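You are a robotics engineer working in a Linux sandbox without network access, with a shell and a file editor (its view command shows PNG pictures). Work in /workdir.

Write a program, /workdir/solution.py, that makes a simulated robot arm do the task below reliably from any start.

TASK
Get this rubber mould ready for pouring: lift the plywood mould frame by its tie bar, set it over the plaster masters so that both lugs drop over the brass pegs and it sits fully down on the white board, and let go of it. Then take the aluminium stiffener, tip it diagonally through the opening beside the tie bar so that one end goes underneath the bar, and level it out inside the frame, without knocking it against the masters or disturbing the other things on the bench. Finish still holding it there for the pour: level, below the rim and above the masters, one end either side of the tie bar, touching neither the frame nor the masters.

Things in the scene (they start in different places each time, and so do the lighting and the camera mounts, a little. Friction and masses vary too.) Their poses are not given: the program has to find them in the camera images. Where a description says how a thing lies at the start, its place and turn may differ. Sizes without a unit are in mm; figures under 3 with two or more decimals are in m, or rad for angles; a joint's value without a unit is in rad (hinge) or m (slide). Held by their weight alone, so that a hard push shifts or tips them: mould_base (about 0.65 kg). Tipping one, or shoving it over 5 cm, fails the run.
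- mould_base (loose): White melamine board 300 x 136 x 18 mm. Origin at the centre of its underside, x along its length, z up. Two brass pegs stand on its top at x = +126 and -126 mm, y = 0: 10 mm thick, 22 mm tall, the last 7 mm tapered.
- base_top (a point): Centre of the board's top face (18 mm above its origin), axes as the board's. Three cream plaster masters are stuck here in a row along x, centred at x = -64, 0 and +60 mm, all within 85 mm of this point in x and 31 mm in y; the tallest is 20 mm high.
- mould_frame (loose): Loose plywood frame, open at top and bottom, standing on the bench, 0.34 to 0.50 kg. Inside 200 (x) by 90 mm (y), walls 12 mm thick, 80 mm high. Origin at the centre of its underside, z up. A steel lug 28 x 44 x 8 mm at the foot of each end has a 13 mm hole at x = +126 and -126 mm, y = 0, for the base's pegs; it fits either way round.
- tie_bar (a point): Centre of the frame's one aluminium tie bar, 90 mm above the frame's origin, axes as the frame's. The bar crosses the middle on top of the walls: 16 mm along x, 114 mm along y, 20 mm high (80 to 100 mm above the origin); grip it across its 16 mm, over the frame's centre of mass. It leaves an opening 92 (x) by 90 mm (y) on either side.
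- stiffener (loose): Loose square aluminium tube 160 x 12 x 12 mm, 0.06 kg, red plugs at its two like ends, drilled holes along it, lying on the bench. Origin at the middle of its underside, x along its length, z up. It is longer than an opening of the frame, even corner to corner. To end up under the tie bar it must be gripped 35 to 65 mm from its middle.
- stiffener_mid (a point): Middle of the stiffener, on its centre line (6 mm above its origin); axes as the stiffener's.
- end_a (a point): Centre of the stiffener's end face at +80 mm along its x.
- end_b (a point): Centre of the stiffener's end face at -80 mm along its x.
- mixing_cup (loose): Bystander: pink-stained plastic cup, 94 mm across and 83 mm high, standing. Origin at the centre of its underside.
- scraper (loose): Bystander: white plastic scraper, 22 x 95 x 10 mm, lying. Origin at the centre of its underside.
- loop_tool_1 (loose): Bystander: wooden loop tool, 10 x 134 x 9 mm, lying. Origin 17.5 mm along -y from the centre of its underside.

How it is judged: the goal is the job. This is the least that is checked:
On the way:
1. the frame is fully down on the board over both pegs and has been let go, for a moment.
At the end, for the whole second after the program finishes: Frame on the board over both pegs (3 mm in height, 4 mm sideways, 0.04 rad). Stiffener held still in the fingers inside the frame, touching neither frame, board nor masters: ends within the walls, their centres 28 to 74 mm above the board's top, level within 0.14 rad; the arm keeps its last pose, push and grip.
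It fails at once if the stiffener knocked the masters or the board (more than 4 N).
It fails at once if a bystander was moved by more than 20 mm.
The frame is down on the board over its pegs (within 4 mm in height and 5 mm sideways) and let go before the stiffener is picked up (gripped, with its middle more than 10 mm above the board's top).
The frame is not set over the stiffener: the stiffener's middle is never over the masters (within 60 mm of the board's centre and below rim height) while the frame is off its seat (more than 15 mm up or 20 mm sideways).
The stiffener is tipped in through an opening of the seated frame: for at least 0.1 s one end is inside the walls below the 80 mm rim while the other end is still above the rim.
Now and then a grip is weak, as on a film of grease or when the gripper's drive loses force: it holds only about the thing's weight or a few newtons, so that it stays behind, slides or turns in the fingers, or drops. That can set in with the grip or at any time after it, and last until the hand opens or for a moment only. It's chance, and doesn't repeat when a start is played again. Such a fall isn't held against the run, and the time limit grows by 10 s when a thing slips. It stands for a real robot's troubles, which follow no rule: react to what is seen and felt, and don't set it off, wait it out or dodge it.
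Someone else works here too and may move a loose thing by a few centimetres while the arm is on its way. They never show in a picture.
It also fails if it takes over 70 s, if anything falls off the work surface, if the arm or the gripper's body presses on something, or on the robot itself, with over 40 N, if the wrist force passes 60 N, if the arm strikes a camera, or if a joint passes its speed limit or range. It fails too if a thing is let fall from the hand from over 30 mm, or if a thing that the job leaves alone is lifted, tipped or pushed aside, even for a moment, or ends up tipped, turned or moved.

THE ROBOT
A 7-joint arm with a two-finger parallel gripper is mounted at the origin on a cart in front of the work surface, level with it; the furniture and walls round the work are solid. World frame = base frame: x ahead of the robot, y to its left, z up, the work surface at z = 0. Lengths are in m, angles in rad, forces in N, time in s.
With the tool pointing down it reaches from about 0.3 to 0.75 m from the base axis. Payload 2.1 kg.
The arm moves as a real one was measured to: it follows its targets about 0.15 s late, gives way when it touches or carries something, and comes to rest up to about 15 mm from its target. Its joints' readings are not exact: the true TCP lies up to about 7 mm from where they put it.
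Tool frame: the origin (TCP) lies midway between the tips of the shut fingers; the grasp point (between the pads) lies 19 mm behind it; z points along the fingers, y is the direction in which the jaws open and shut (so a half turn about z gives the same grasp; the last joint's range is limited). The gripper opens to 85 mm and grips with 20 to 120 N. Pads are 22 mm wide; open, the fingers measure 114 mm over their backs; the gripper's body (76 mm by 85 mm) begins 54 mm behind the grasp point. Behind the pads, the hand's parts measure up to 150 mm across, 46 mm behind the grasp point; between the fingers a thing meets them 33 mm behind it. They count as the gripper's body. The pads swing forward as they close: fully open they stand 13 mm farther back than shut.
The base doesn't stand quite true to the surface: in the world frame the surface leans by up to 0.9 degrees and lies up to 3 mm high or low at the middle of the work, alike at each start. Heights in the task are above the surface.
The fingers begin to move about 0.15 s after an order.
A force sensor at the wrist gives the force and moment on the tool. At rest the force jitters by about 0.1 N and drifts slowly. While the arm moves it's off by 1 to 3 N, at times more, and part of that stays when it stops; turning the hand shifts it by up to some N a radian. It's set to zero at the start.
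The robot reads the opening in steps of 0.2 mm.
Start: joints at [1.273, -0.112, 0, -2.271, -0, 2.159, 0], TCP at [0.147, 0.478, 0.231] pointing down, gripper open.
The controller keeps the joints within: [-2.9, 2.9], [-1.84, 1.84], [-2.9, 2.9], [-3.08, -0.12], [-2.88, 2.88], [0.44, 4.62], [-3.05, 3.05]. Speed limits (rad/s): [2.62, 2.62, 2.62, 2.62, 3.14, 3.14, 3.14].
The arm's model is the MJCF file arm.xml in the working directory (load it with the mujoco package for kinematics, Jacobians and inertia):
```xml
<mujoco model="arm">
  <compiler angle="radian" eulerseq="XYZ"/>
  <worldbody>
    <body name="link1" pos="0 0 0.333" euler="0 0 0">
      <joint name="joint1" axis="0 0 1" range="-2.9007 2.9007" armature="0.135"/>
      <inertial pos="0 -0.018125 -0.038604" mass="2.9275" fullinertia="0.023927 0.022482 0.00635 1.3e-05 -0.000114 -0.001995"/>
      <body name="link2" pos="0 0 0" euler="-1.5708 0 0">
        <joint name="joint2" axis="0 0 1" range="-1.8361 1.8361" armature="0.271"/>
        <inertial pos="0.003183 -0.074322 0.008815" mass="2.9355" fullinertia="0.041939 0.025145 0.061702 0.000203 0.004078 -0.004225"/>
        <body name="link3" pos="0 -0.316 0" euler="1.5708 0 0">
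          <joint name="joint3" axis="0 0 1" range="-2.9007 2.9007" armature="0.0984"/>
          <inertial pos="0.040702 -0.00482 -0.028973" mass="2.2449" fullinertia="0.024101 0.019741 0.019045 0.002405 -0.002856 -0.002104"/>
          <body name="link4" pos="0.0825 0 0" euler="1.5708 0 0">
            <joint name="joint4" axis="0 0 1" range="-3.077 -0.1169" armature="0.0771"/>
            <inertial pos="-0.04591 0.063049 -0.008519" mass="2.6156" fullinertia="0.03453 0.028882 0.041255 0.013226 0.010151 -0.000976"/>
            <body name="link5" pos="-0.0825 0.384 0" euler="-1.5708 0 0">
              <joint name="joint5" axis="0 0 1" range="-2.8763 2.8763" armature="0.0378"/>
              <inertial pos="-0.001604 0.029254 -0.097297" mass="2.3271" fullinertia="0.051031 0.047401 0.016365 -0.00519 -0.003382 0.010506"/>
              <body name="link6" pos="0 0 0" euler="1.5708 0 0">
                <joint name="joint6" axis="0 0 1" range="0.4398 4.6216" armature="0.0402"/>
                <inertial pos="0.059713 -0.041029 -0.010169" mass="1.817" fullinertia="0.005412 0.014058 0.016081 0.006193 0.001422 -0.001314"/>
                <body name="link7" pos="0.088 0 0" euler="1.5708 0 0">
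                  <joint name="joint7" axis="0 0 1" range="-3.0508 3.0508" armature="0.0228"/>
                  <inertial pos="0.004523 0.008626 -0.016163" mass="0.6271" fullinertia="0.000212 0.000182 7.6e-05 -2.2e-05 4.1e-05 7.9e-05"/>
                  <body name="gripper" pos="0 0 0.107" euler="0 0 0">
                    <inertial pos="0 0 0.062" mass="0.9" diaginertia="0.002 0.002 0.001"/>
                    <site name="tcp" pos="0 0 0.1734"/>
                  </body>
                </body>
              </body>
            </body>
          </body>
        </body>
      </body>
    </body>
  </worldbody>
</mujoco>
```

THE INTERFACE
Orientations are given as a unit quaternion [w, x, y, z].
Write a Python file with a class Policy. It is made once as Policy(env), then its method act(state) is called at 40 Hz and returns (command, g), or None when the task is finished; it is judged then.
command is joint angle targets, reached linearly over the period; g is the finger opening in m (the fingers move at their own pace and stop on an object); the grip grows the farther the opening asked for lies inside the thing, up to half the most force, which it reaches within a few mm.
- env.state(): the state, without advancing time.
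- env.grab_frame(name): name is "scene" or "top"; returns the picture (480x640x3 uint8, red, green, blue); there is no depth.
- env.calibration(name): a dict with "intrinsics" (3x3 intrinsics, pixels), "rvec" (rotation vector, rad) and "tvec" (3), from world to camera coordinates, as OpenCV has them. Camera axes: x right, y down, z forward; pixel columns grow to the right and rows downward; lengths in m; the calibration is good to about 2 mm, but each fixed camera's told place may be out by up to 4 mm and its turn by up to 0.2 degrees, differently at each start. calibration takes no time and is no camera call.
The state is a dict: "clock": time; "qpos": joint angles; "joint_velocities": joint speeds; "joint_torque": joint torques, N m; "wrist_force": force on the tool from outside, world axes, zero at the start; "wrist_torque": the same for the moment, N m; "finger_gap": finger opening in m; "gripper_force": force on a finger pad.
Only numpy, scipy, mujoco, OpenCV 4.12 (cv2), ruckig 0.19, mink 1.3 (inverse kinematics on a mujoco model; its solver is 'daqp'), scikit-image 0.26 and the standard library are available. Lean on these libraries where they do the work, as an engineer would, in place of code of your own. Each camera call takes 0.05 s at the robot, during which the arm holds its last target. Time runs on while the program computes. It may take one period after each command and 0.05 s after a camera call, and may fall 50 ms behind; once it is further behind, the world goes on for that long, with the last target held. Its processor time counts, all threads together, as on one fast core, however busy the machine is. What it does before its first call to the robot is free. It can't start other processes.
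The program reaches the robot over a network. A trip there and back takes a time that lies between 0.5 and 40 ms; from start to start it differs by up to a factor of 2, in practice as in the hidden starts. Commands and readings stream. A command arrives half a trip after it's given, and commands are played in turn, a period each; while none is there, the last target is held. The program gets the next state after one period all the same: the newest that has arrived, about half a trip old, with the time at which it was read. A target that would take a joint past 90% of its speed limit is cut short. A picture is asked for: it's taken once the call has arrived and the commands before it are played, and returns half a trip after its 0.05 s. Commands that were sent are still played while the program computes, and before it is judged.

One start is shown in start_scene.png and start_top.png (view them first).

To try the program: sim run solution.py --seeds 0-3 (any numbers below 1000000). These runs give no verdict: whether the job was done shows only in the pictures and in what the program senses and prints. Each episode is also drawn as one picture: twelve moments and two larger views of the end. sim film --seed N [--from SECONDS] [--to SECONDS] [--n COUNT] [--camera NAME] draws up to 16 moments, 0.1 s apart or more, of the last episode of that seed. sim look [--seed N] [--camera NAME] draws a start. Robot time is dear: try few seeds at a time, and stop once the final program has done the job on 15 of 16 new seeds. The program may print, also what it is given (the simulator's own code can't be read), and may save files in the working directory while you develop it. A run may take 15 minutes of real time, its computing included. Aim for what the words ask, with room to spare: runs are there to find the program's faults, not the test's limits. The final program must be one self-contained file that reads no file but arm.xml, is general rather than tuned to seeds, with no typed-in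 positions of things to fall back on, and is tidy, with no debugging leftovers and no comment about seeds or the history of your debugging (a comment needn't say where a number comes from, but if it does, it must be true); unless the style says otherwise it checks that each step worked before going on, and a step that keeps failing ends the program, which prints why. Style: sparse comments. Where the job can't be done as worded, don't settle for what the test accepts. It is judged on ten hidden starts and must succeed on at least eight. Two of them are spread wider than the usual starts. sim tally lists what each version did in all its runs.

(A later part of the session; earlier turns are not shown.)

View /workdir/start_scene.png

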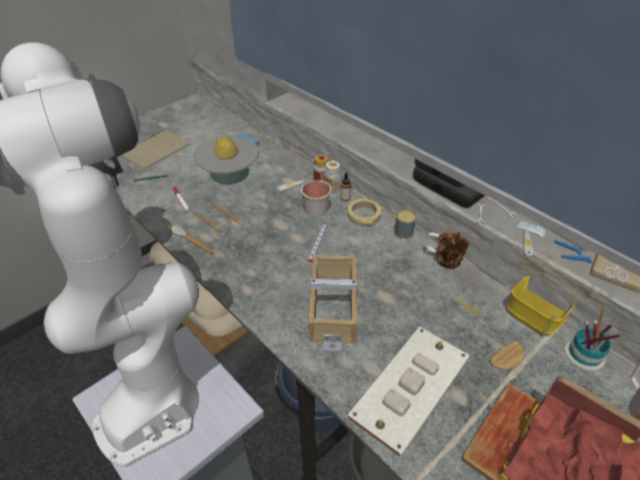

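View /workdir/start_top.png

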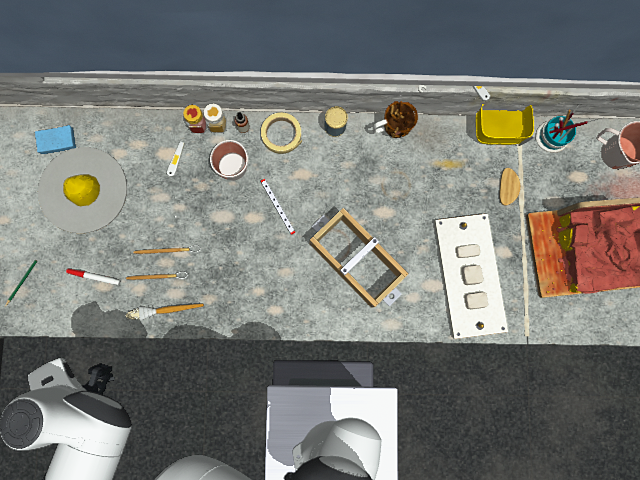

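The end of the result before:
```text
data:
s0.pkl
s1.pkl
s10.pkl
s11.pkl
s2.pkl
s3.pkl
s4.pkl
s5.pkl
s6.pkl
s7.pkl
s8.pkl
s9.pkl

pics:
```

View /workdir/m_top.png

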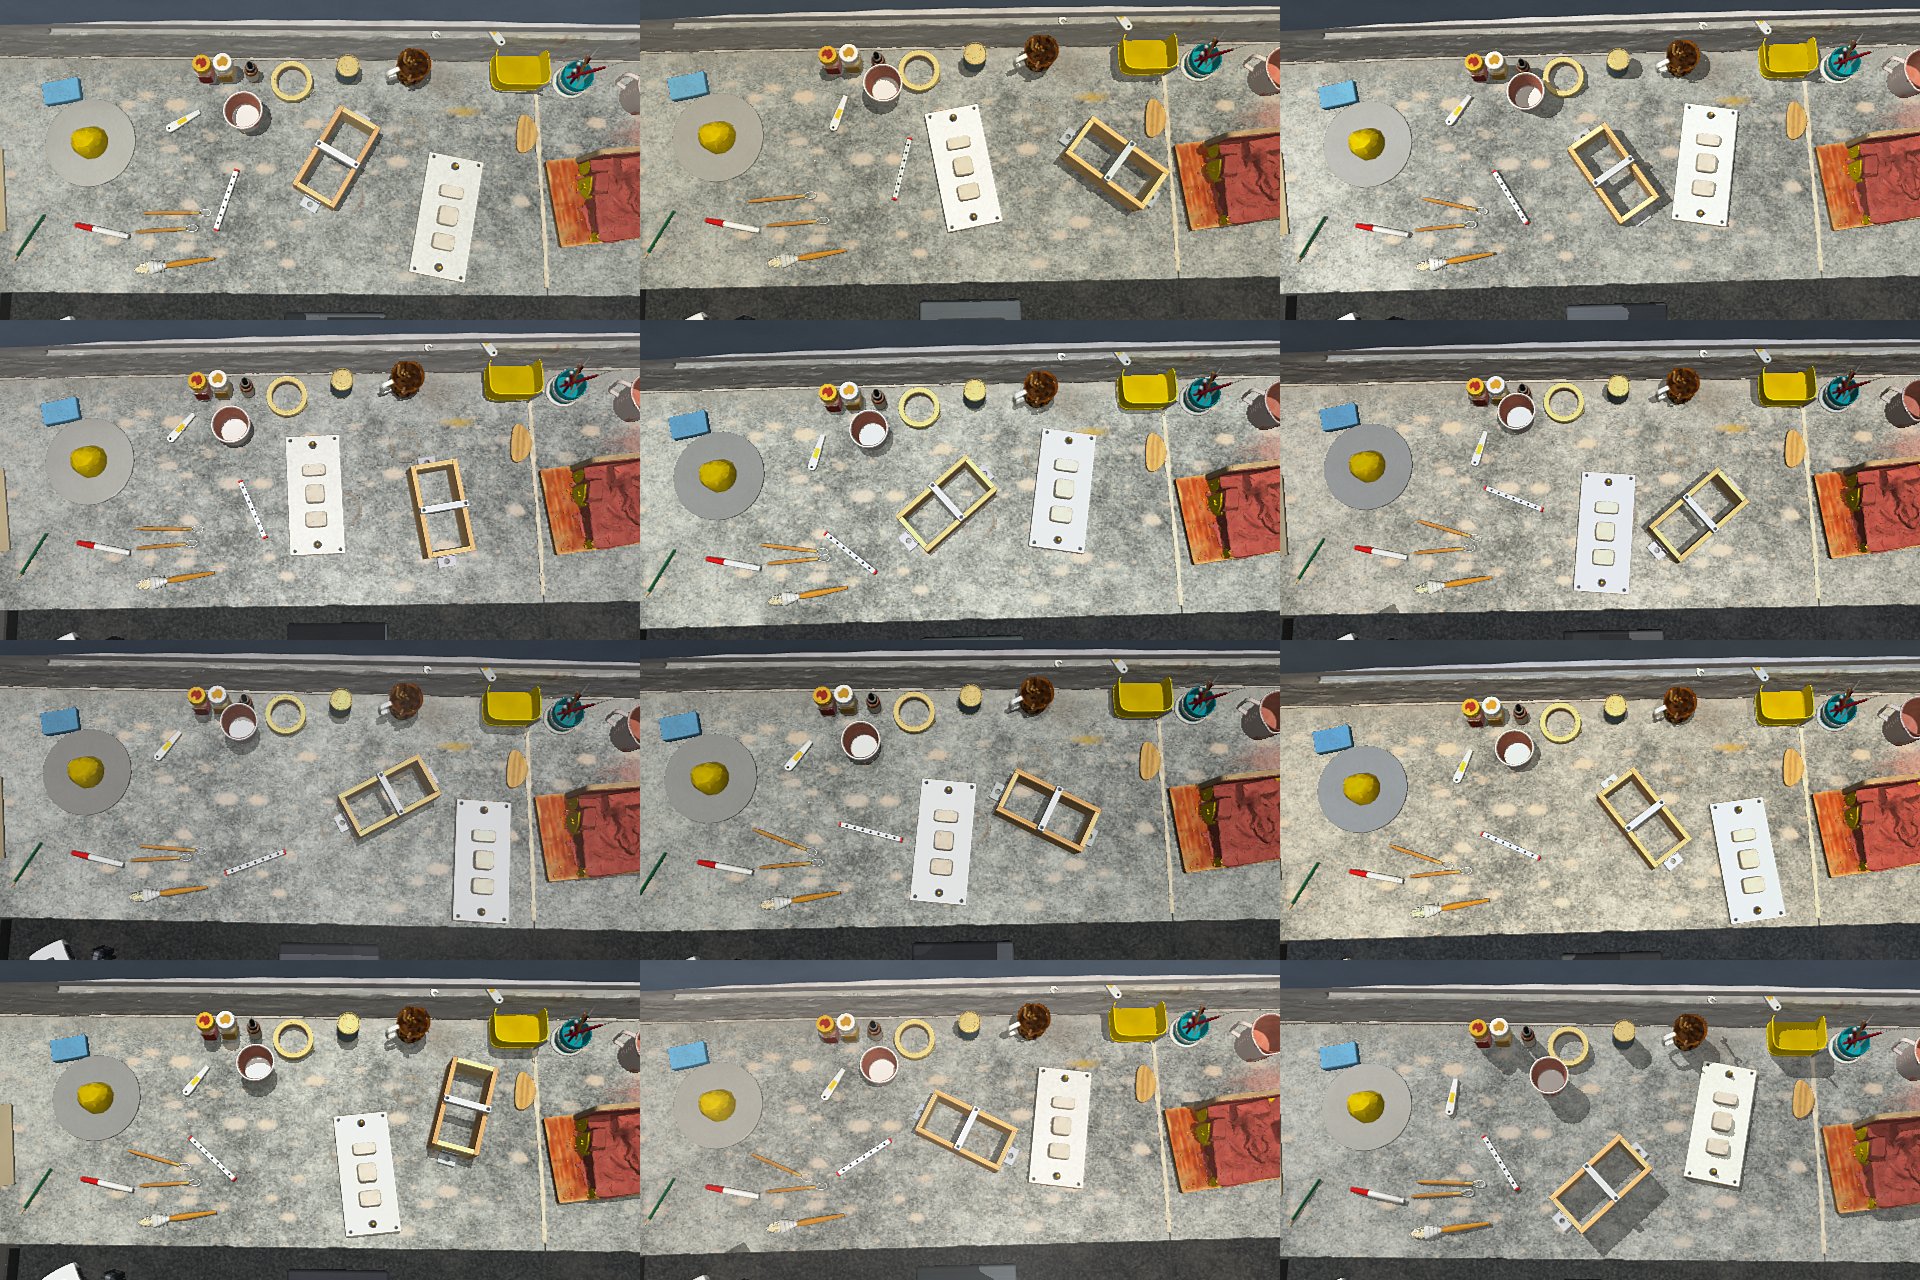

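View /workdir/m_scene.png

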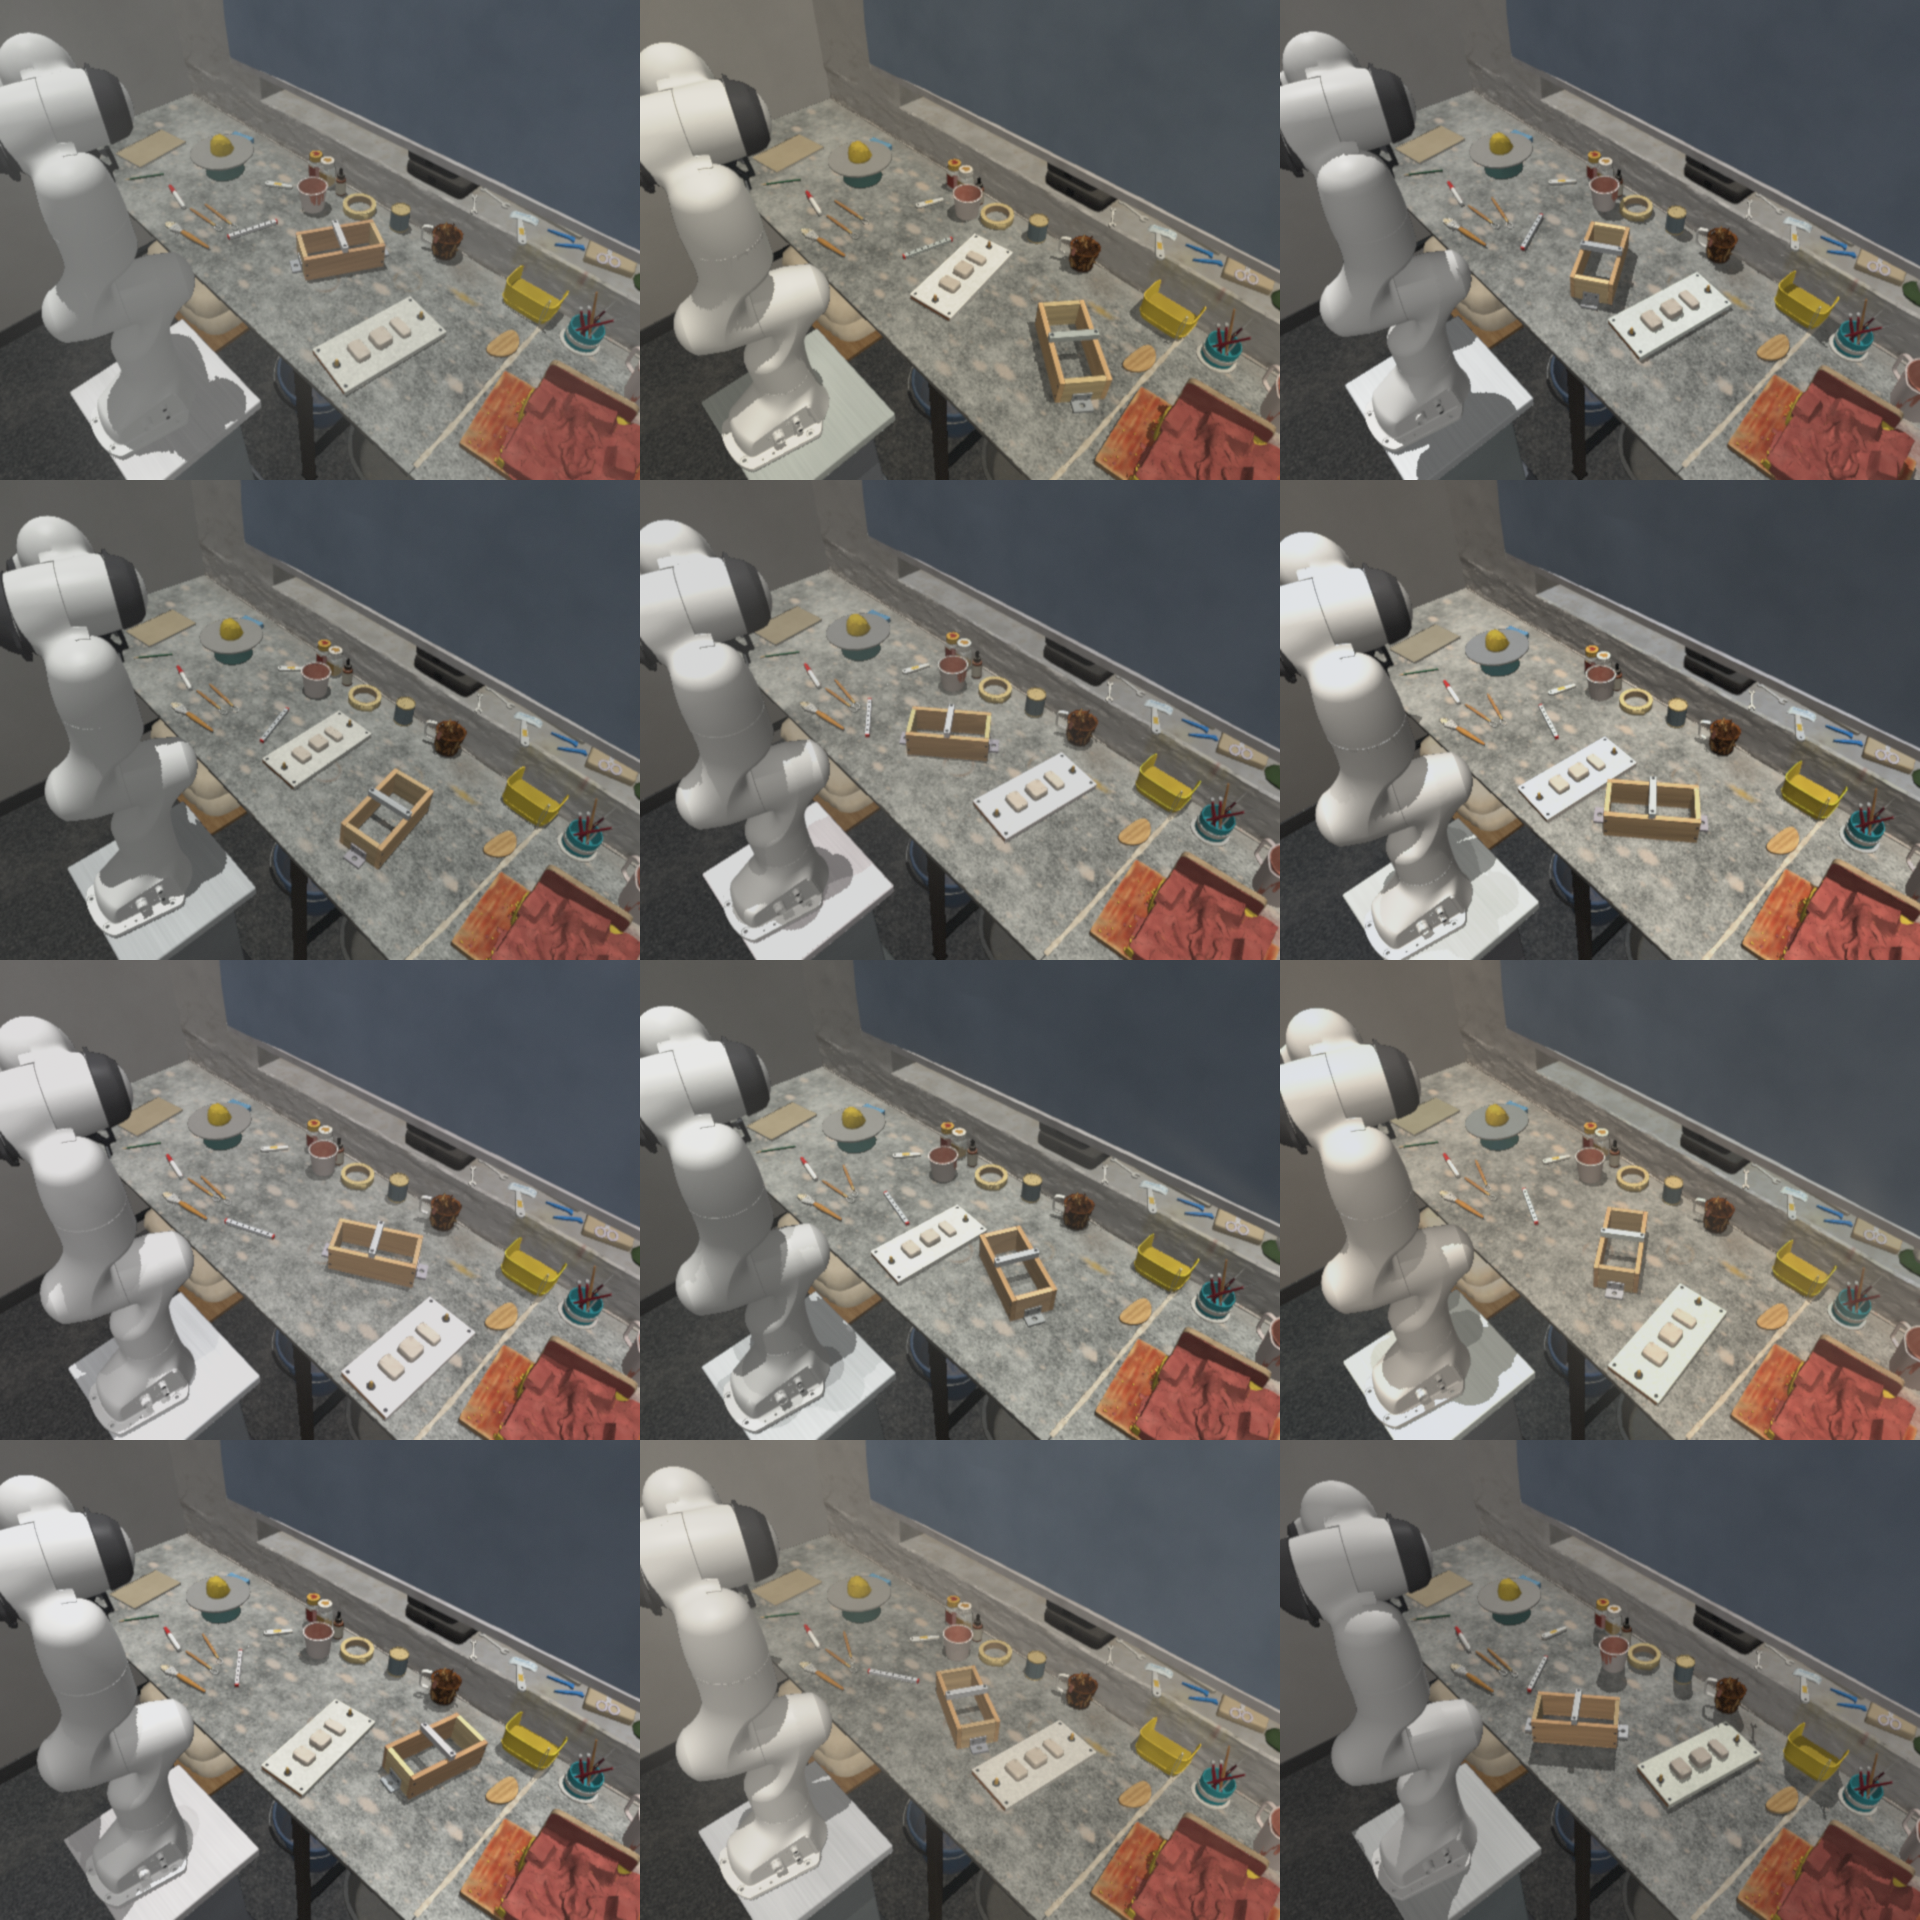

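```bash
cd /workdir; python - <<'E'
import pickle,cv2,numpy as np
o=[]
for i in (2,11):
    d=pickle.load(open(f'data/s{i}.pkl','rb'))
    a=d['top'][0][100:330,180:500,::-1]; b=d['scene'][0][180:410,200:520,::-1]
    o.append(np.hstack([cv2.resize(x,None,fx=3,fy=3,interpolation=cv2.INTER_CUBIC) for x in (a,b)]))
    print([ (d[c][0].astype(float)-d[c][1]).std() for c in('top','scene')])
    for c in ('top','scene'):
        k=d['cal_'+c];R=cv2.Rodrigues(k['rvec'])[0];print(-R.T@k['tvec'],R[2])
cv2.imwrite('z.png',np.vstack(o))
E
```

View /workdir/z.png

```text
[np.float64(1.1204077341640417), np.float64(0.8812990936961423)]
[0.28853865 0.06439453 1.46141835] [ 0.17226599  0.0064993  -0.98502903]
[-0.15320227 -0.67061384  1.00674268] [ 0.50086455  0.53365089 -0.68143336]
[np.float64(1.1248043969626798), np.float64(0.9158896851493024)]
[0.28198621 0.06869649 1.43182584] [ 0.19369238  0.00514295 -0.98104883]
[-0.16166559 -0.64555055  1.01860883] [ 0.50111053  0.53359615 -0.68129537]
```

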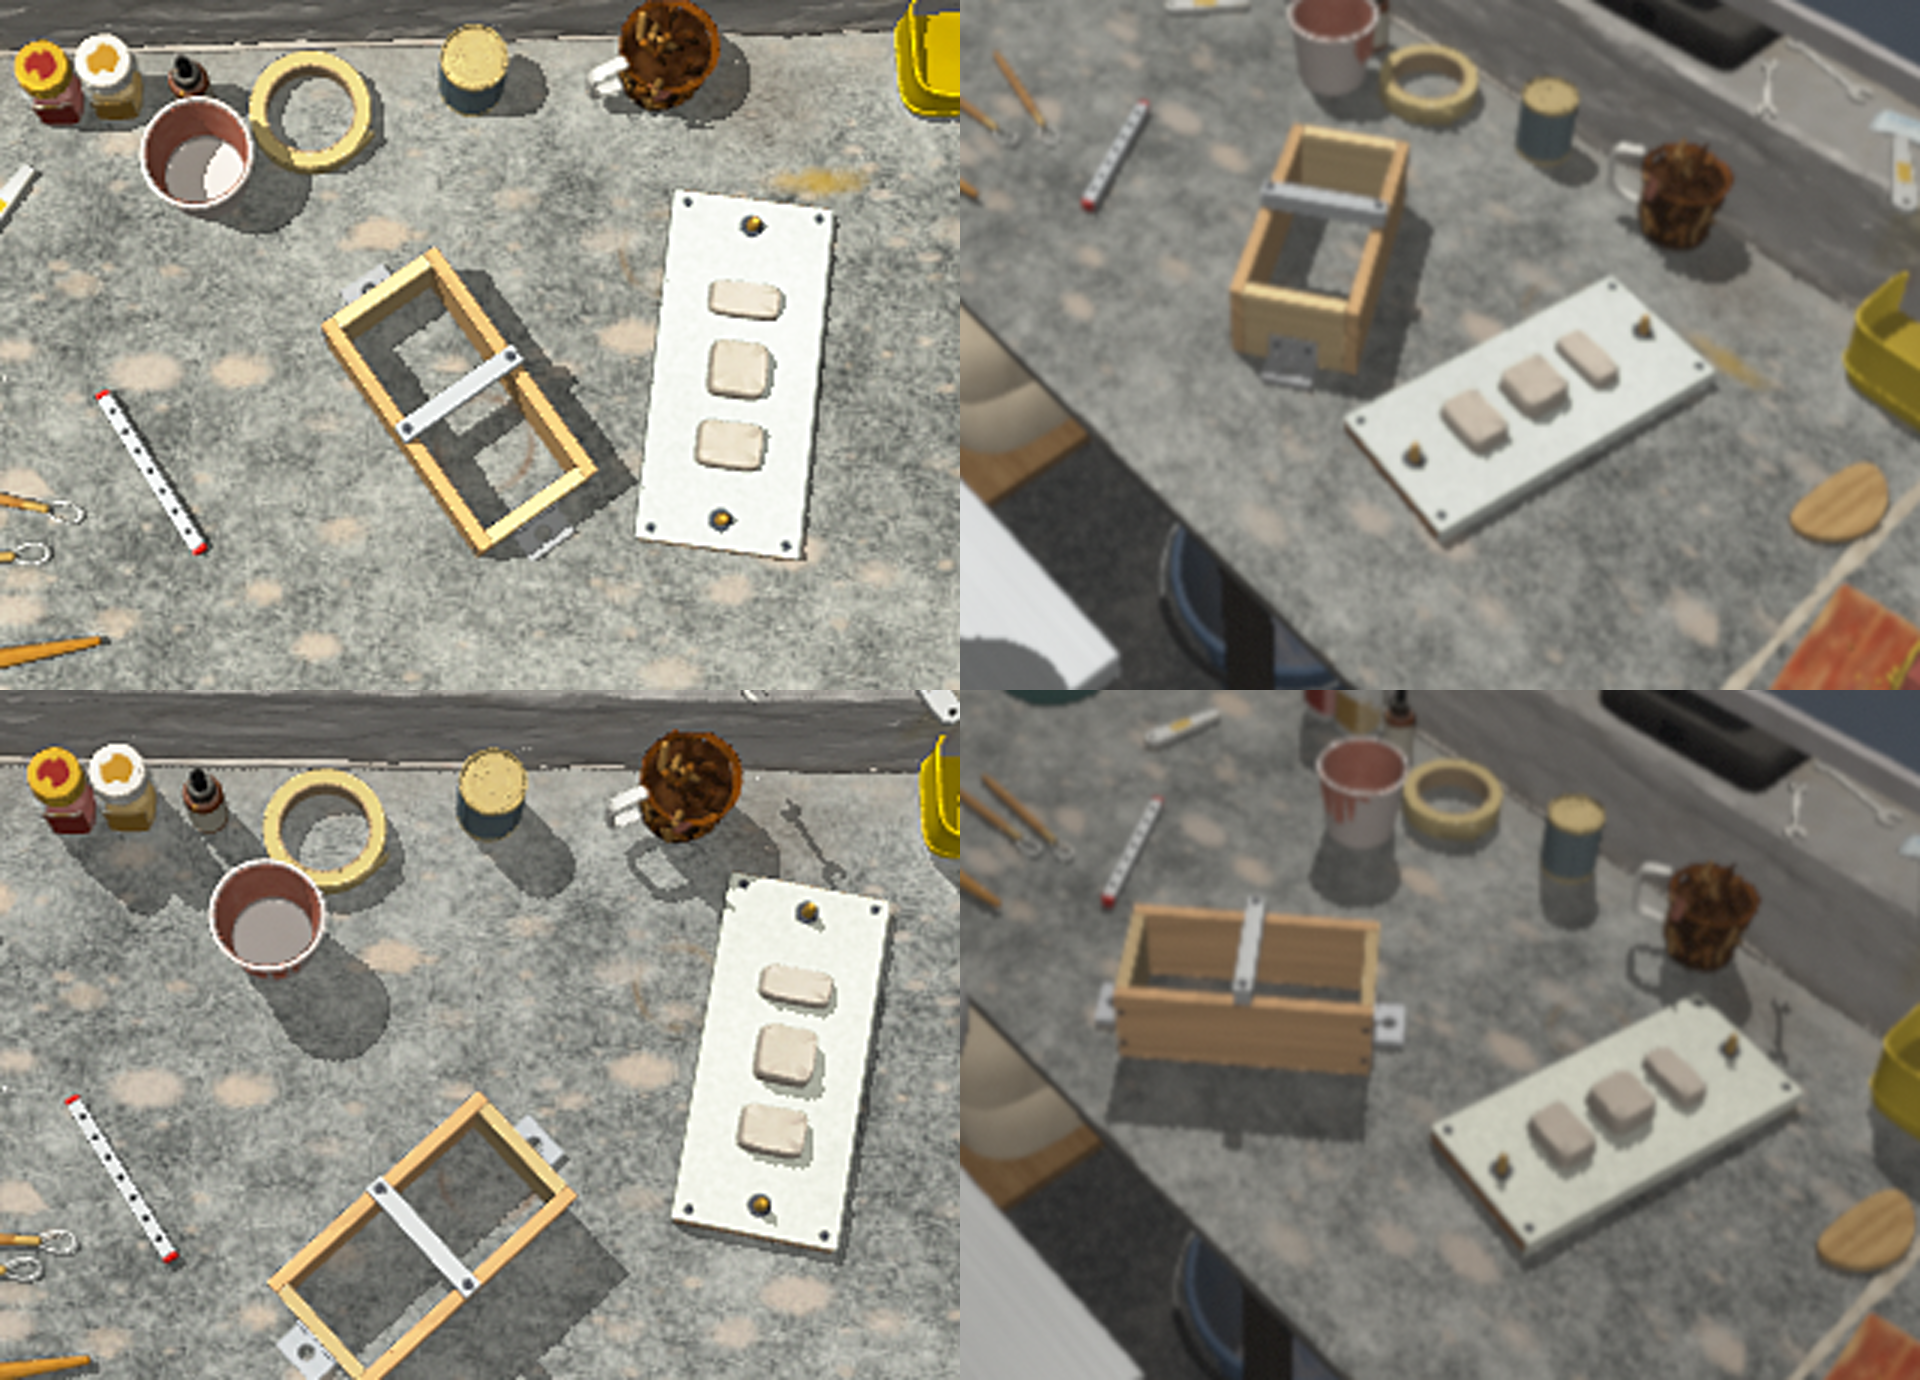

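```bash
cd /workdir; cat > p1_vision.py <<'E'
"""Seat the mould frame on its pegs, then hold the stiffener level inside it.

Poses are 4x4 matrices in bench coordinates (z = 0 on the work surface), in metres.
"""
from collections import deque
from itertools import combinations, product

import cv2
import mink
import mujoco
import numpy as np
import ruckig
from scipy.interpolate import CubicSpline
from scipy.optimize import least_squares
from scipy.spatial.transform import Rotation, Slerp

cv2.setNumThreads(1)

MM = 1e-3
DT = 0.025
BOARD_TOP = 18 * MM
PEG_HEIGHT = 22 * MM
BAR_HEIGHT = 90 * MM
PLUG_X = 78 * MM
RED, BLUE, WOOD = range(3)


# ---------------------------------------------------------------- geometry

def pose(xyz=(0, 0, 0), rotvec=(0, 0, 0)):
    T = np.eye(4)
    T[:3, :3] = cv2.Rodrigues(np.array(rotvec, float))[0]
    T[:3, 3] = xyz
    return T


def planar(x, y, z, yaw):
    return pose((x, y, z), (0, 0, yaw))


def shifted(T, xyz):
    return pose(xyz) @ T


def nudged(T, d):
    """T moved by d[:3] and turned by d[3:] in its own axes."""
    return T @ pose(d[:3], d[3:])


def inv(T):
    return np.linalg.inv(T)


def apply(T, points):
    return points @ T[:3, :3].T + T[:3, 3]


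def yaw_of(T):
    return np.arctan2(T[1, 0], T[0, 0])


def rotvec_of(T):
    return Rotation.from_matrix(T[:3, :3]).as_rotvec()


def tilt_of(T):
    return np.arccos(np.clip(T[2, 2], -1, 1))


def half_turn_near(T, reference):
    """Of T and T turned half round its z axis, the one that points like the reference."""
    return T if T[:3, 0] @ reference[:3, 0] >= 0 else T @ planar(0, 0, 0, np.pi)


def box(x0, x1, y0, y1, z0, z1):
    return np.array([[x0, y0, z0], [x1, y1, z1]]) * MM


def box_distance(points, boxes):
    gap = np.maximum(boxes[:, 0] - points[:, None], points[:, None] - boxes[:, 1])
    return np.linalg.norm(np.maximum(gap, 0), axis=2).min(axis=1)


# ---------------------------------------------------------------- shapes

def box_edges(b, outline, crease, step, top_only=False, hollow=False):
    """Rows of: point, tangent, the two face normals, outline channel, crease channel."""
    rows, axes = [], np.eye(3)
    for i, j, k in ((2, 0, 1), (2, 1, 0), (0, 1, 2)):
        for si, sj in product((0, 1), repeat=2):
            top = i == 2 and si == 1
            if (top_only and not top) or (hollow and i != 2):
                continue
            count = int((b[1, k] - b[0, k]) / step)
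            if count < 3:
                continue
            na, nb = axes[i] * (2 * si - 1), axes[j] * (2 * sj - 1) * (-1 if hollow else 1)
            for along in np.linspace(b[0, k], b[1, k], count + 2)[1:-1]:
                p = axes[i] * b[si, i] + axes[j] * b[sj, j] + axes[k] * along
                rows.append(np.r_[p, axes[k], na, nb, outline, crease if top else -1])
    return rows


class Shape:
    def __init__(self, solids, edges, plugs=()):
        self.solids = np.array(solids)
        self.edges = np.array(edges)
        self.plugs = np.array(plugs).reshape(-1, 3)


TIE_BAR = box(-8, 8, -57, 57, 80, 100)
TUBE = box(-80, 80, -6, 6, -6, 6)
SLAB = box(-150, 150, -68, 68, 0, 18)
FRAME = Shape(
    [box(-112, 112, 45, 57, 0, 80), box(-112, 112, -57, -45, 0, 80),
     box(100, 112, -57, 57, 0, 80), box(-112, -100, -57, 57, 0, 80), TIE_BAR,
     box(112, 140, -22, 22, 0, 8), box(-140, -112, -22, 22, 0, 8)],
    box_edges(box(-112, 112, -57, 57, 0, 80), WOOD, RED, 8 * MM)
    + box_edges(box(-100, 100, -45, 45, 0, 80), WOOD, RED, 8 * MM, hollow=True)
    + box_edges(TIE_BAR, BLUE, -1, 8 * MM, top_only=True))
BOARD = Shape([SLAB, box(-85, 85, -31, 31, 18, 38)],
              box_edges(SLAB, BLUE, BLUE, 6 * MM, top_only=True))
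# The stiffener's pose is that of its middle, on its centre line.
STIFFENER = Shape([TUBE], box_edges(box(-72, 72, -6, 6, -6, 6), BLUE, BLUE, 5 * MM, top_only=True),
                  [(PLUG_X, 0, 0), (-PLUG_X, 0, 0)])


# ---------------------------------------------------------------- vision

class Camera:
    def __init__(self, calibration):
        self.K = np.array(calibration["intrinsics"])
        self.T = pose(np.ravel(calibration["tvec"]), np.ravel(calibration["rvec"]))

    def centre(self):
        return inv(self.T)[:3, 3]

    def project(self, points, T=None):
        p = apply(self.T if T is None else T, points)
        return p[..., :2] / p[..., 2:] * self.K[[0, 1], [0, 1]] + self.K[:2, 2]

    def rays(self, pixels):
        d = np.c_[pixels, np.ones(len(pixels))] @ inv(self.K).T @ self.T[:3, :3]
        return d / np.linalg.norm(d, axis=1, keepdims=True)

    def on_plane(self, pixels, z):
        d, c = self.rays(pixels), self.centre()
        return c + d * ((z - c[2]) / d[:, 2:])


class View:
    """One picture, with the spheres (x, y, z, radius) that stand for the arm in it."""

    def __init__(self, camera, image, arm):
        self.camera, self.arm = camera, arm
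        self.rgb = image.astype(np.float32)
        r, _, b = cv2.split(self.rgb)
        self.channels = cv2.GaussianBlur(cv2.merge([r, b, 1.5 * (r - b)]), (0, 0), 0.6)

    def sample(self, pixels, channel):
        """Values at pixels (n, m, 2); row i is read from channel[i]."""
        values = cv2.remap(self.channels, pixels.astype(np.float32), None, cv2.INTER_LINEAR,
                           borderMode=cv2.BORDER_REPLICATE)
        return values[np.arange(len(pixels)), :, channel]

    def clear_of_arm(self, points):
        eye = self.camera.centre()
        ray = points - eye
        length = np.linalg.norm(ray, axis=1, keepdims=True)
        to_arm = self.arm[:, :3] - eye
        along = (ray / length) @ to_arm.T
        across = (to_arm ** 2).sum(axis=1) - along ** 2
        return ~((across < self.arm[:, 3] ** 2) & (along < length + self.arm[:, 3] / 2)).any(axis=1)

    def clear_of(self, points, things):
        clear = np.ones(len(points), bool)
        for shape, T in things:
            local = inv(T)
            p = apply(local, points)
            d = apply(local, self.camera.centre()) - p + 1e-12
            t = (shape.solids[None] - p[:, None, None]) / d[:, None, None]
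            enter, leave = t.min(axis=2).max(axis=2), t.max(axis=2).min(axis=2)
            clear &= ~(leave > np.maximum(enter, 0) + 1 * MM).any(axis=1)
        return clear

    def edges(self, shape, T, others, mask_arm=True):
        """Visible edge samples: model points, pixels, normals to the brighter side, channels."""
        e, project = shape.edges, self.camera.project
        p, tangent, na, nb = e[:, 0:3], e[:, 3:6], e[:, 6:9], e[:, 9:12]
        to_eye = apply(inv(T), self.camera.centre()) - p
        to_eye /= np.linalg.norm(to_eye, axis=1, keepdims=True)
        a_seen, b_seen = (na * to_eye).sum(axis=1) > 0.03, (nb * to_eye).sum(axis=1) > 0.03
        channel = np.where(a_seen & b_seen, e[:, 13], e[:, 12]).astype(int)
        inward = np.where(a_seen[:, None], -nb, -na)
        world = apply(T, p)
        pixels = project(world)
        t = project(apply(T, p + MM * tangent)) - pixels
        normal = t[:, ::-1] * (1, -1) / (np.linalg.norm(t, axis=1, keepdims=True) + 1e-9)
        side = ((project(apply(T, p + MM * inward)) - pixels) * normal).sum(axis=1)
        normal *= np.sign(side)[:, None]
        keep = (a_seen | b_seen) & (channel >= 0)
        keep &= self.clear_of(world, [(shape, T), *others])
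        if mask_arm:
            keep &= self.clear_of_arm(world)
        return p[keep], pixels[keep], normal[keep], channel[keep]

    def red_spots(self):
        r, g, b = cv2.split(self.rgb)
        redness = np.maximum(r - g - np.maximum(g - b, 0) * 1.5 - 0.12 * r, 0)
        count, labels, stats, _ = cv2.connectedComponentsWithStats((redness > 14).astype(np.uint8))
        spots = []
        for i in range(1, count):
            x, y, w, h, area = stats[i]
            if area >= 2 and max(w, h) <= 11:
                weight = redness[y:y + h, x:x + w] * (labels[y:y + h, x:x + w] == i)
                m = cv2.moments(weight)
                spots.append((x + m["m10"] / m["m00"], y + m["m01"] / m["m00"]))
        return np.array(spots).reshape(-1, 2)

    def match(self, shape, T, others, reach):
        """Image evidence within reach pixels: model points, pixels, normals, weights; count sought."""
        p, pixels, normal, channel = self.edges(shape, T, others)
        sought = len(p)
        weight = np.ones(sought)
        if sought:
            steps = np.arange(-reach - 1, reach + 1.01, 0.5)
            line = pixels[:, None] + steps[:, None] * normal[:, None]
            tangent = (normal[:, ::-1] * (1, -1))[:, None]
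            profile = sum(self.sample(line + s * tangent, channel) for s in (-1, 0, 1)) / 3
            slope, steps = profile[:, 2:] - profile[:, :-2], steps[1:-1]
            mid = slope[:, 1:-1]
            peaks = mid * ((mid >= slope[:, :-2]) & (mid > slope[:, 2:]))
            best = np.argmax(peaks * np.exp(-0.5 * (steps[1:-1] / reach) ** 2), axis=1)
            rows = np.arange(sought)
            lo, top, hi = (slope[rows, best + k] for k in range(3))
            offset = steps[best + 1] + 0.25 * (lo - hi) / np.minimum(lo - 2 * top + hi, -1e-6)
            found = peaks[rows, best] > 6
            pixels = pixels + offset[:, None] * normal
            p, pixels, normal = p[found], pixels[found], normal[found]
            weight = np.minimum(top[found] / 18, 1)
        for plug, spot in self.match_plugs(shape, T, others, reach + 1.5):
            p, pixels = np.vstack([p, plug, plug]), np.vstack([pixels, spot, spot])
            normal, weight = np.vstack([normal, np.eye(2)]), np.r_[weight, 2, 2]
            sought += 2
        return p, pixels, normal, weight, sought

    def match_plugs(self, shape, T, others, reach):
        if not len(shape.plugs):
            return []
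        if not hasattr(self, "spots"):
            self.spots = self.red_spots()
        pairs = []
        for plug, pixel in zip(shape.plugs, self.camera.project(apply(T, shape.plugs))):
            distance = np.linalg.norm(self.spots - pixel, axis=1)
            if len(distance) and distance.min() < reach:
                pairs.append((plug, self.spots[distance.argmin()]))
        return pairs


def misfit(camera, evidence, T, extrinsics=None):
    p, pixels, normal, weight, _ = evidence
    return ((camera.project(apply(T, p), extrinsics) - pixels) * normal).sum(axis=1) * weight


def robust(residual):
    """Residuals whose squares follow a Cauchy loss; neighbouring samples count as dependent."""
    return np.sign(residual) * np.sqrt(np.log1p((residual / 0.6) ** 2)) * 0.7


RESTING = np.array([20 * MM, 20 * MM, 0.7 * MM, 0.003, 0.003, 0.2])
HELD = np.array([8 * MM, 8 * MM, 4 * MM, 0.03, 0.02, 0.03])
FREE = np.array([20 * MM, 20 * MM, 20 * MM, 0.2, 0.2, 0.2])


def fit(views, shape, T, spread, others=(), reaches=(4, 2.5, 1.5)):
    """Refine a pose known to within spread. Returns it with the share of the outline confirmed."""
    prior, d = T, np.zeros(6)
    for reach in reaches:
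        evidence = [v.match(shape, T, others, reach) for v in views]

        def residual(x):
            guess = nudged(prior, x * spread)
            parts = [robust(misfit(v.camera, e, guess)) for v, e in zip(views, evidence)]
            return np.concatenate([*parts, x])

        d = least_squares(residual, d, method="lm", max_nfev=40, ftol=1e-3).x
        T = nudged(prior, d * spread)
    hits = sum((np.abs(misfit(v.camera, e, T) / e[3]) < 0.9).sum() for v, e in zip(views, evidence))
    return T, hits / max(sum(e[4] for e in evidence), 25)


def contrast_map(view, shape, T, others, shifts):
    """For each horizontal shift of a pose: summed edge contrast, and the count of samples."""
    p, pixels, normal, channel = (a[::2] for a in view.edges(shape, T, others, mask_arm=False))
    if not len(p):
        return 0, 0
    world = apply(T, p)
    jacobian = np.stack([view.camera.project(world + 10 * MM * a) - view.camera.project(world - 10 * MM * a)
                         for a in np.eye(3)[:2]], axis=1) / (20 * MM)
    at = pixels[:, None] + shifts @ jacobian
    step = 1.8 * normal[:, None]
    contrast = view.sample(at + step, channel) - view.sample(at - step, channel)
    return np.clip(contrast / 40, -0.5, 1).sum(axis=0), len(p)


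def search_near(views, shape, T, others=(), radius=64 * MM, turn=0.4):
    """Best level pose round T, from a grid search."""
    grid = np.arange(-radius, radius + MM, 4 * MM)
    shifts = np.array([s for s in product(grid, grid) if np.hypot(*s) <= radius + MM])
    candidates = []
    for angle in np.arange(-turn, turn + 0.01, 0.04):
        turned = T @ planar(0, 0, 0, angle)
        score = sum(contrast_map(v, shape, turned, others, shifts)[0] for v in views) + np.zeros(len(shifts))
        candidates.append((score.max(), shifted(turned, (*shifts[score.argmax()], 0))))
    return max(candidates, key=lambda c: c[0])[1]


def search_bench(view, shape, z=0.0):
    """Candidate poses of the frame or board anywhere within the arm's reach, from the top view."""
    cell = 5 * MM
    xs, ys = np.arange(0.1, 0.95, cell), np.arange(-0.8, 0.8, cell)
    height, channel = (z + 80 * MM, WOOD) if shape is FRAME else (z + BOARD_TOP, BLUE)
    grid = np.stack([*np.meshgrid(xs, ys, indexing="ij"), np.full((len(xs), len(ys)), height)], axis=2)
    flat = view.sample(view.camera.project(grid), np.full(len(xs), channel))
    if shape is FRAME:
        flat = np.clip(flat, 30, 130)
    u, v = np.meshgrid(*[np.arange(-36, 37) * cell / MM] * 2, indexing="ij")
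    candidates = []
    for yaw in np.arange(0, np.pi, np.pi / 36):
        x, y = np.abs(u * np.cos(yaw) + v * np.sin(yaw)), np.abs(v * np.cos(yaw) - u * np.sin(yaw))
        if shape is FRAME:
            d = np.abs(np.maximum(x - 106, y - 51))
            inside, outside = d < 6, (d > 10) & (d < 24)
        else:
            d = np.maximum(x - 150, y - 68)
            inside, outside = (d < 0) & (d > -18), (d > 3) & (d < 20)
        kernel = (inside / inside.sum() - outside / outside.sum()).astype(np.float32)
        score = cv2.matchTemplate(flat, kernel, cv2.TM_CCORR)
        i, j = np.unravel_index(score.argmax(), score.shape)
        candidates.append((score[i, j], planar(xs[i + 36], ys[j + 36], z, yaw)))
    return [T for _, T in sorted(candidates, key=lambda c: -c[0])[:3]]


def tube_between(a, b):
    x = (b - a) / np.linalg.norm(b - a)
    y = np.cross((0, 0, 1), x)
    y /= np.linalg.norm(y)
    T = pose((a + b) / 2)
    T[:3, :3] = np.c_[x, y, np.cross(x, y)]
    return T


def search_plugs(view, z):
    """Candidate poses of a level stiffener: pairs of red spots the right distance apart."""
    points = view.camera.on_plane(view.red_spots(), z)
    points = points[np.hypot(points[:, 0], points[:, 1]) < 0.88]
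    return [tube_between(a, b) for a, b in combinations(points, 2)
            if abs(np.linalg.norm(a - b) - 2 * PLUG_X) < 9 * MM]


def best_fit(views, shape, candidates, spread, others=()):
    fits = [fit(views, shape, T, spread, others) for T in candidates]
    return max(fits, key=lambda f: f[1], default=(None, 0.0))


def adjust_cameras(views, things):
    """Refine both cameras and the bench's lean from things resting on it.

    Leaves the cameras in bench coordinates and returns the bench's pose in the robot's.
    """
    camera_spread = np.r_[[2.3 * MM] * 3, [0.002] * 3]
    told, middle = [v.camera.T for v in views], pose(np.mean([T[:3, 3] for _, T in things], axis=0) * (1, 1, 0))

    def unpack(x):
        bench = middle @ pose((0, 0, 2 * MM * x[0]), (0.008 * x[1], 0.008 * x[2], 0)) @ inv(middle)
        cameras = [nudged(np.eye(4), d * camera_spread) @ T @ bench for d, T in zip(x[3:15].reshape(2, 6), told)]
        poses = [T @ planar(0.02 * d[0], 0.02 * d[1], 0, 0.1 * d[2])
                 for d, (_, T) in zip(x[15:].reshape(-1, 3), things)]
        return bench, cameras, poses

    # Each view is first matched on its own, since the told poses disagree by some pixels.
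    evidence = []
    for (i, (shape, T)), (k, view) in product(enumerate(things), enumerate(views)):
        others = things[:i] + things[i + 1:]
        own = search_near([view], shape, T, others, radius=16 * MM, turn=0) if k else T
        own, _ = fit([view], shape, own, RESTING * (1, 1, 4, 3, 3, 0.1), others, (3, 1.5))
        evidence.append((i, k, view.match(shape, own, others, 1.5)))

    def residual(x, loss):
        _, cameras, poses = unpack(x)
        return np.concatenate([*(loss(misfit(views[k].camera, e, poses[i], cameras[k])) for i, k, e in evidence), x])

    x = np.zeros(15 + 3 * len(things))
    for loss in (np.asarray, robust):
        x = least_squares(residual, x, args=(loss,), method="lm", max_nfev=150, ftol=1e-3).x
    bench, cameras, poses = unpack(x)
    for view, T in zip(views, cameras):
        view.camera.T = T
    return bench, poses
E
cat > vt.py <<'E'
from p1_vision import *
import pickle,time,sys
np.set_printoptions(precision=1,suppress=True,linewidth=160)
def draw(v,things,c,size=(260,200),s=3):
    c=v.camera.project(c); x0,y0=int(c[0]-size[0]/2),int(c[1]-size[1]/2)
    im=cv2.warpAffine(v.rgb.astype(np.uint8)[:,:,::-1].copy(),np.array([[s,0,-s*x0],[0,s,-s*y0]],float),(size[0]*s,size[1]*s),flags=cv2.INTER_CUBIC)
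    for i,(sh,T) in enumerate(things):
        o=things[:i]+things[i+1:]
        _,px,_,_=v.edges(sh,T,o)
        for p in px: cv2.circle(im,tuple(np.round((p-(x0,y0))*s).astype(int)),1,(0,0,255),-1)
        e=v.match(sh,T,o,1.5)
        for p in e[1]: cv2.circle(im,tuple(np.round((p-(x0,y0))*s).astype(int)),1,(0,255,0),-1)
    return im
if __name__=='__main__':
  ims=[]
  for s in range(12):
    d=pickle.load(open(f'data/s{s}.pkl','rb'));t=time.process_time()
    V=[View(Camera(d['cal_'+c]),d[c][0],np.zeros((0,4))) for c in('top','scene')]
    B,sb=best_fit(V[:1],BOARD,search_bench(V[0],BOARD),RESTING)
    F,sf=best_fit(V[:1],FRAME,search_bench(V[0],FRAME),RESTING)
    c=search_plugs(V[0],6*MM)
    S,ss=best_fit(V[:1],STIFFENER,c,RESTING)
    t1=time.process_time()
    th=[(BOARD,B),(FRAME,F),(STIFFENER,S)]
    bench,P=adjust_cameras(V,th)
    th=[(a[0],p) for a,p in zip(th,P)]
    print(s,'%.2f %.2f %.2f'%(sb,sf,ss),len(c),'t %.2f %.2f'%(t1-t,time.process_time()-t1),'bench z',round(apply(bench,np.array([.52,-.05,0]))[2]*1e3,1),rotvec_of(bench)*1e3)
    for i,(sh,T) in enumerate(th):
        o=th[:i]+th[i+1:]
        r=[fit([v],sh,T,RESTING,o) for v in V]; f=fit(V,sh,T,FREE,o)
        print('    ',T[:2,3]*1e3,'%.2f'%yaw_of(T),[ '%.2f'%x[1] for x in r],(r[0][0]-r[1][0])[:2,3]*1e3,'dyaw %.1f'%((yaw_of(r[0][0])-yaw_of(r[1][0]))*1e3),'free',(f[0]-T)[:3,3]*1e3,rotvec_of(inv(T)@f[0])*1e3)
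    if s in(2,11): ims.append(np.hstack([draw(v,th,np.mean([p[:3,3] for p in P],0),(320,220)) for v in V]))
  cv2.imwrite('z.png',np.vstack(ims))
E
OMP_NUM_THREADS=1 python vt.py
```

View /workdir/z.png

```text
Traceback (most recent call last):
  File "/workdir/vt.py", line 21, in <module>
    c=search_plugs(V[0],6*MM)
  File "/workdir/p1_vision.py", line 355, in search_plugs
    points = view.camera.on_plane(view.red_spots(), z)
                                  ~~~~~~~~~~~~~~^^
  File "/workdir/p1_vision.py", line 217, in red_spots
    spots.append((x + m["m10"] / m["m00"], y + m["m01"] / m["m00"]))
                      ~~~~~~~~~^~~~~~~~~~
ZeroDivisionError: float division by zero
```

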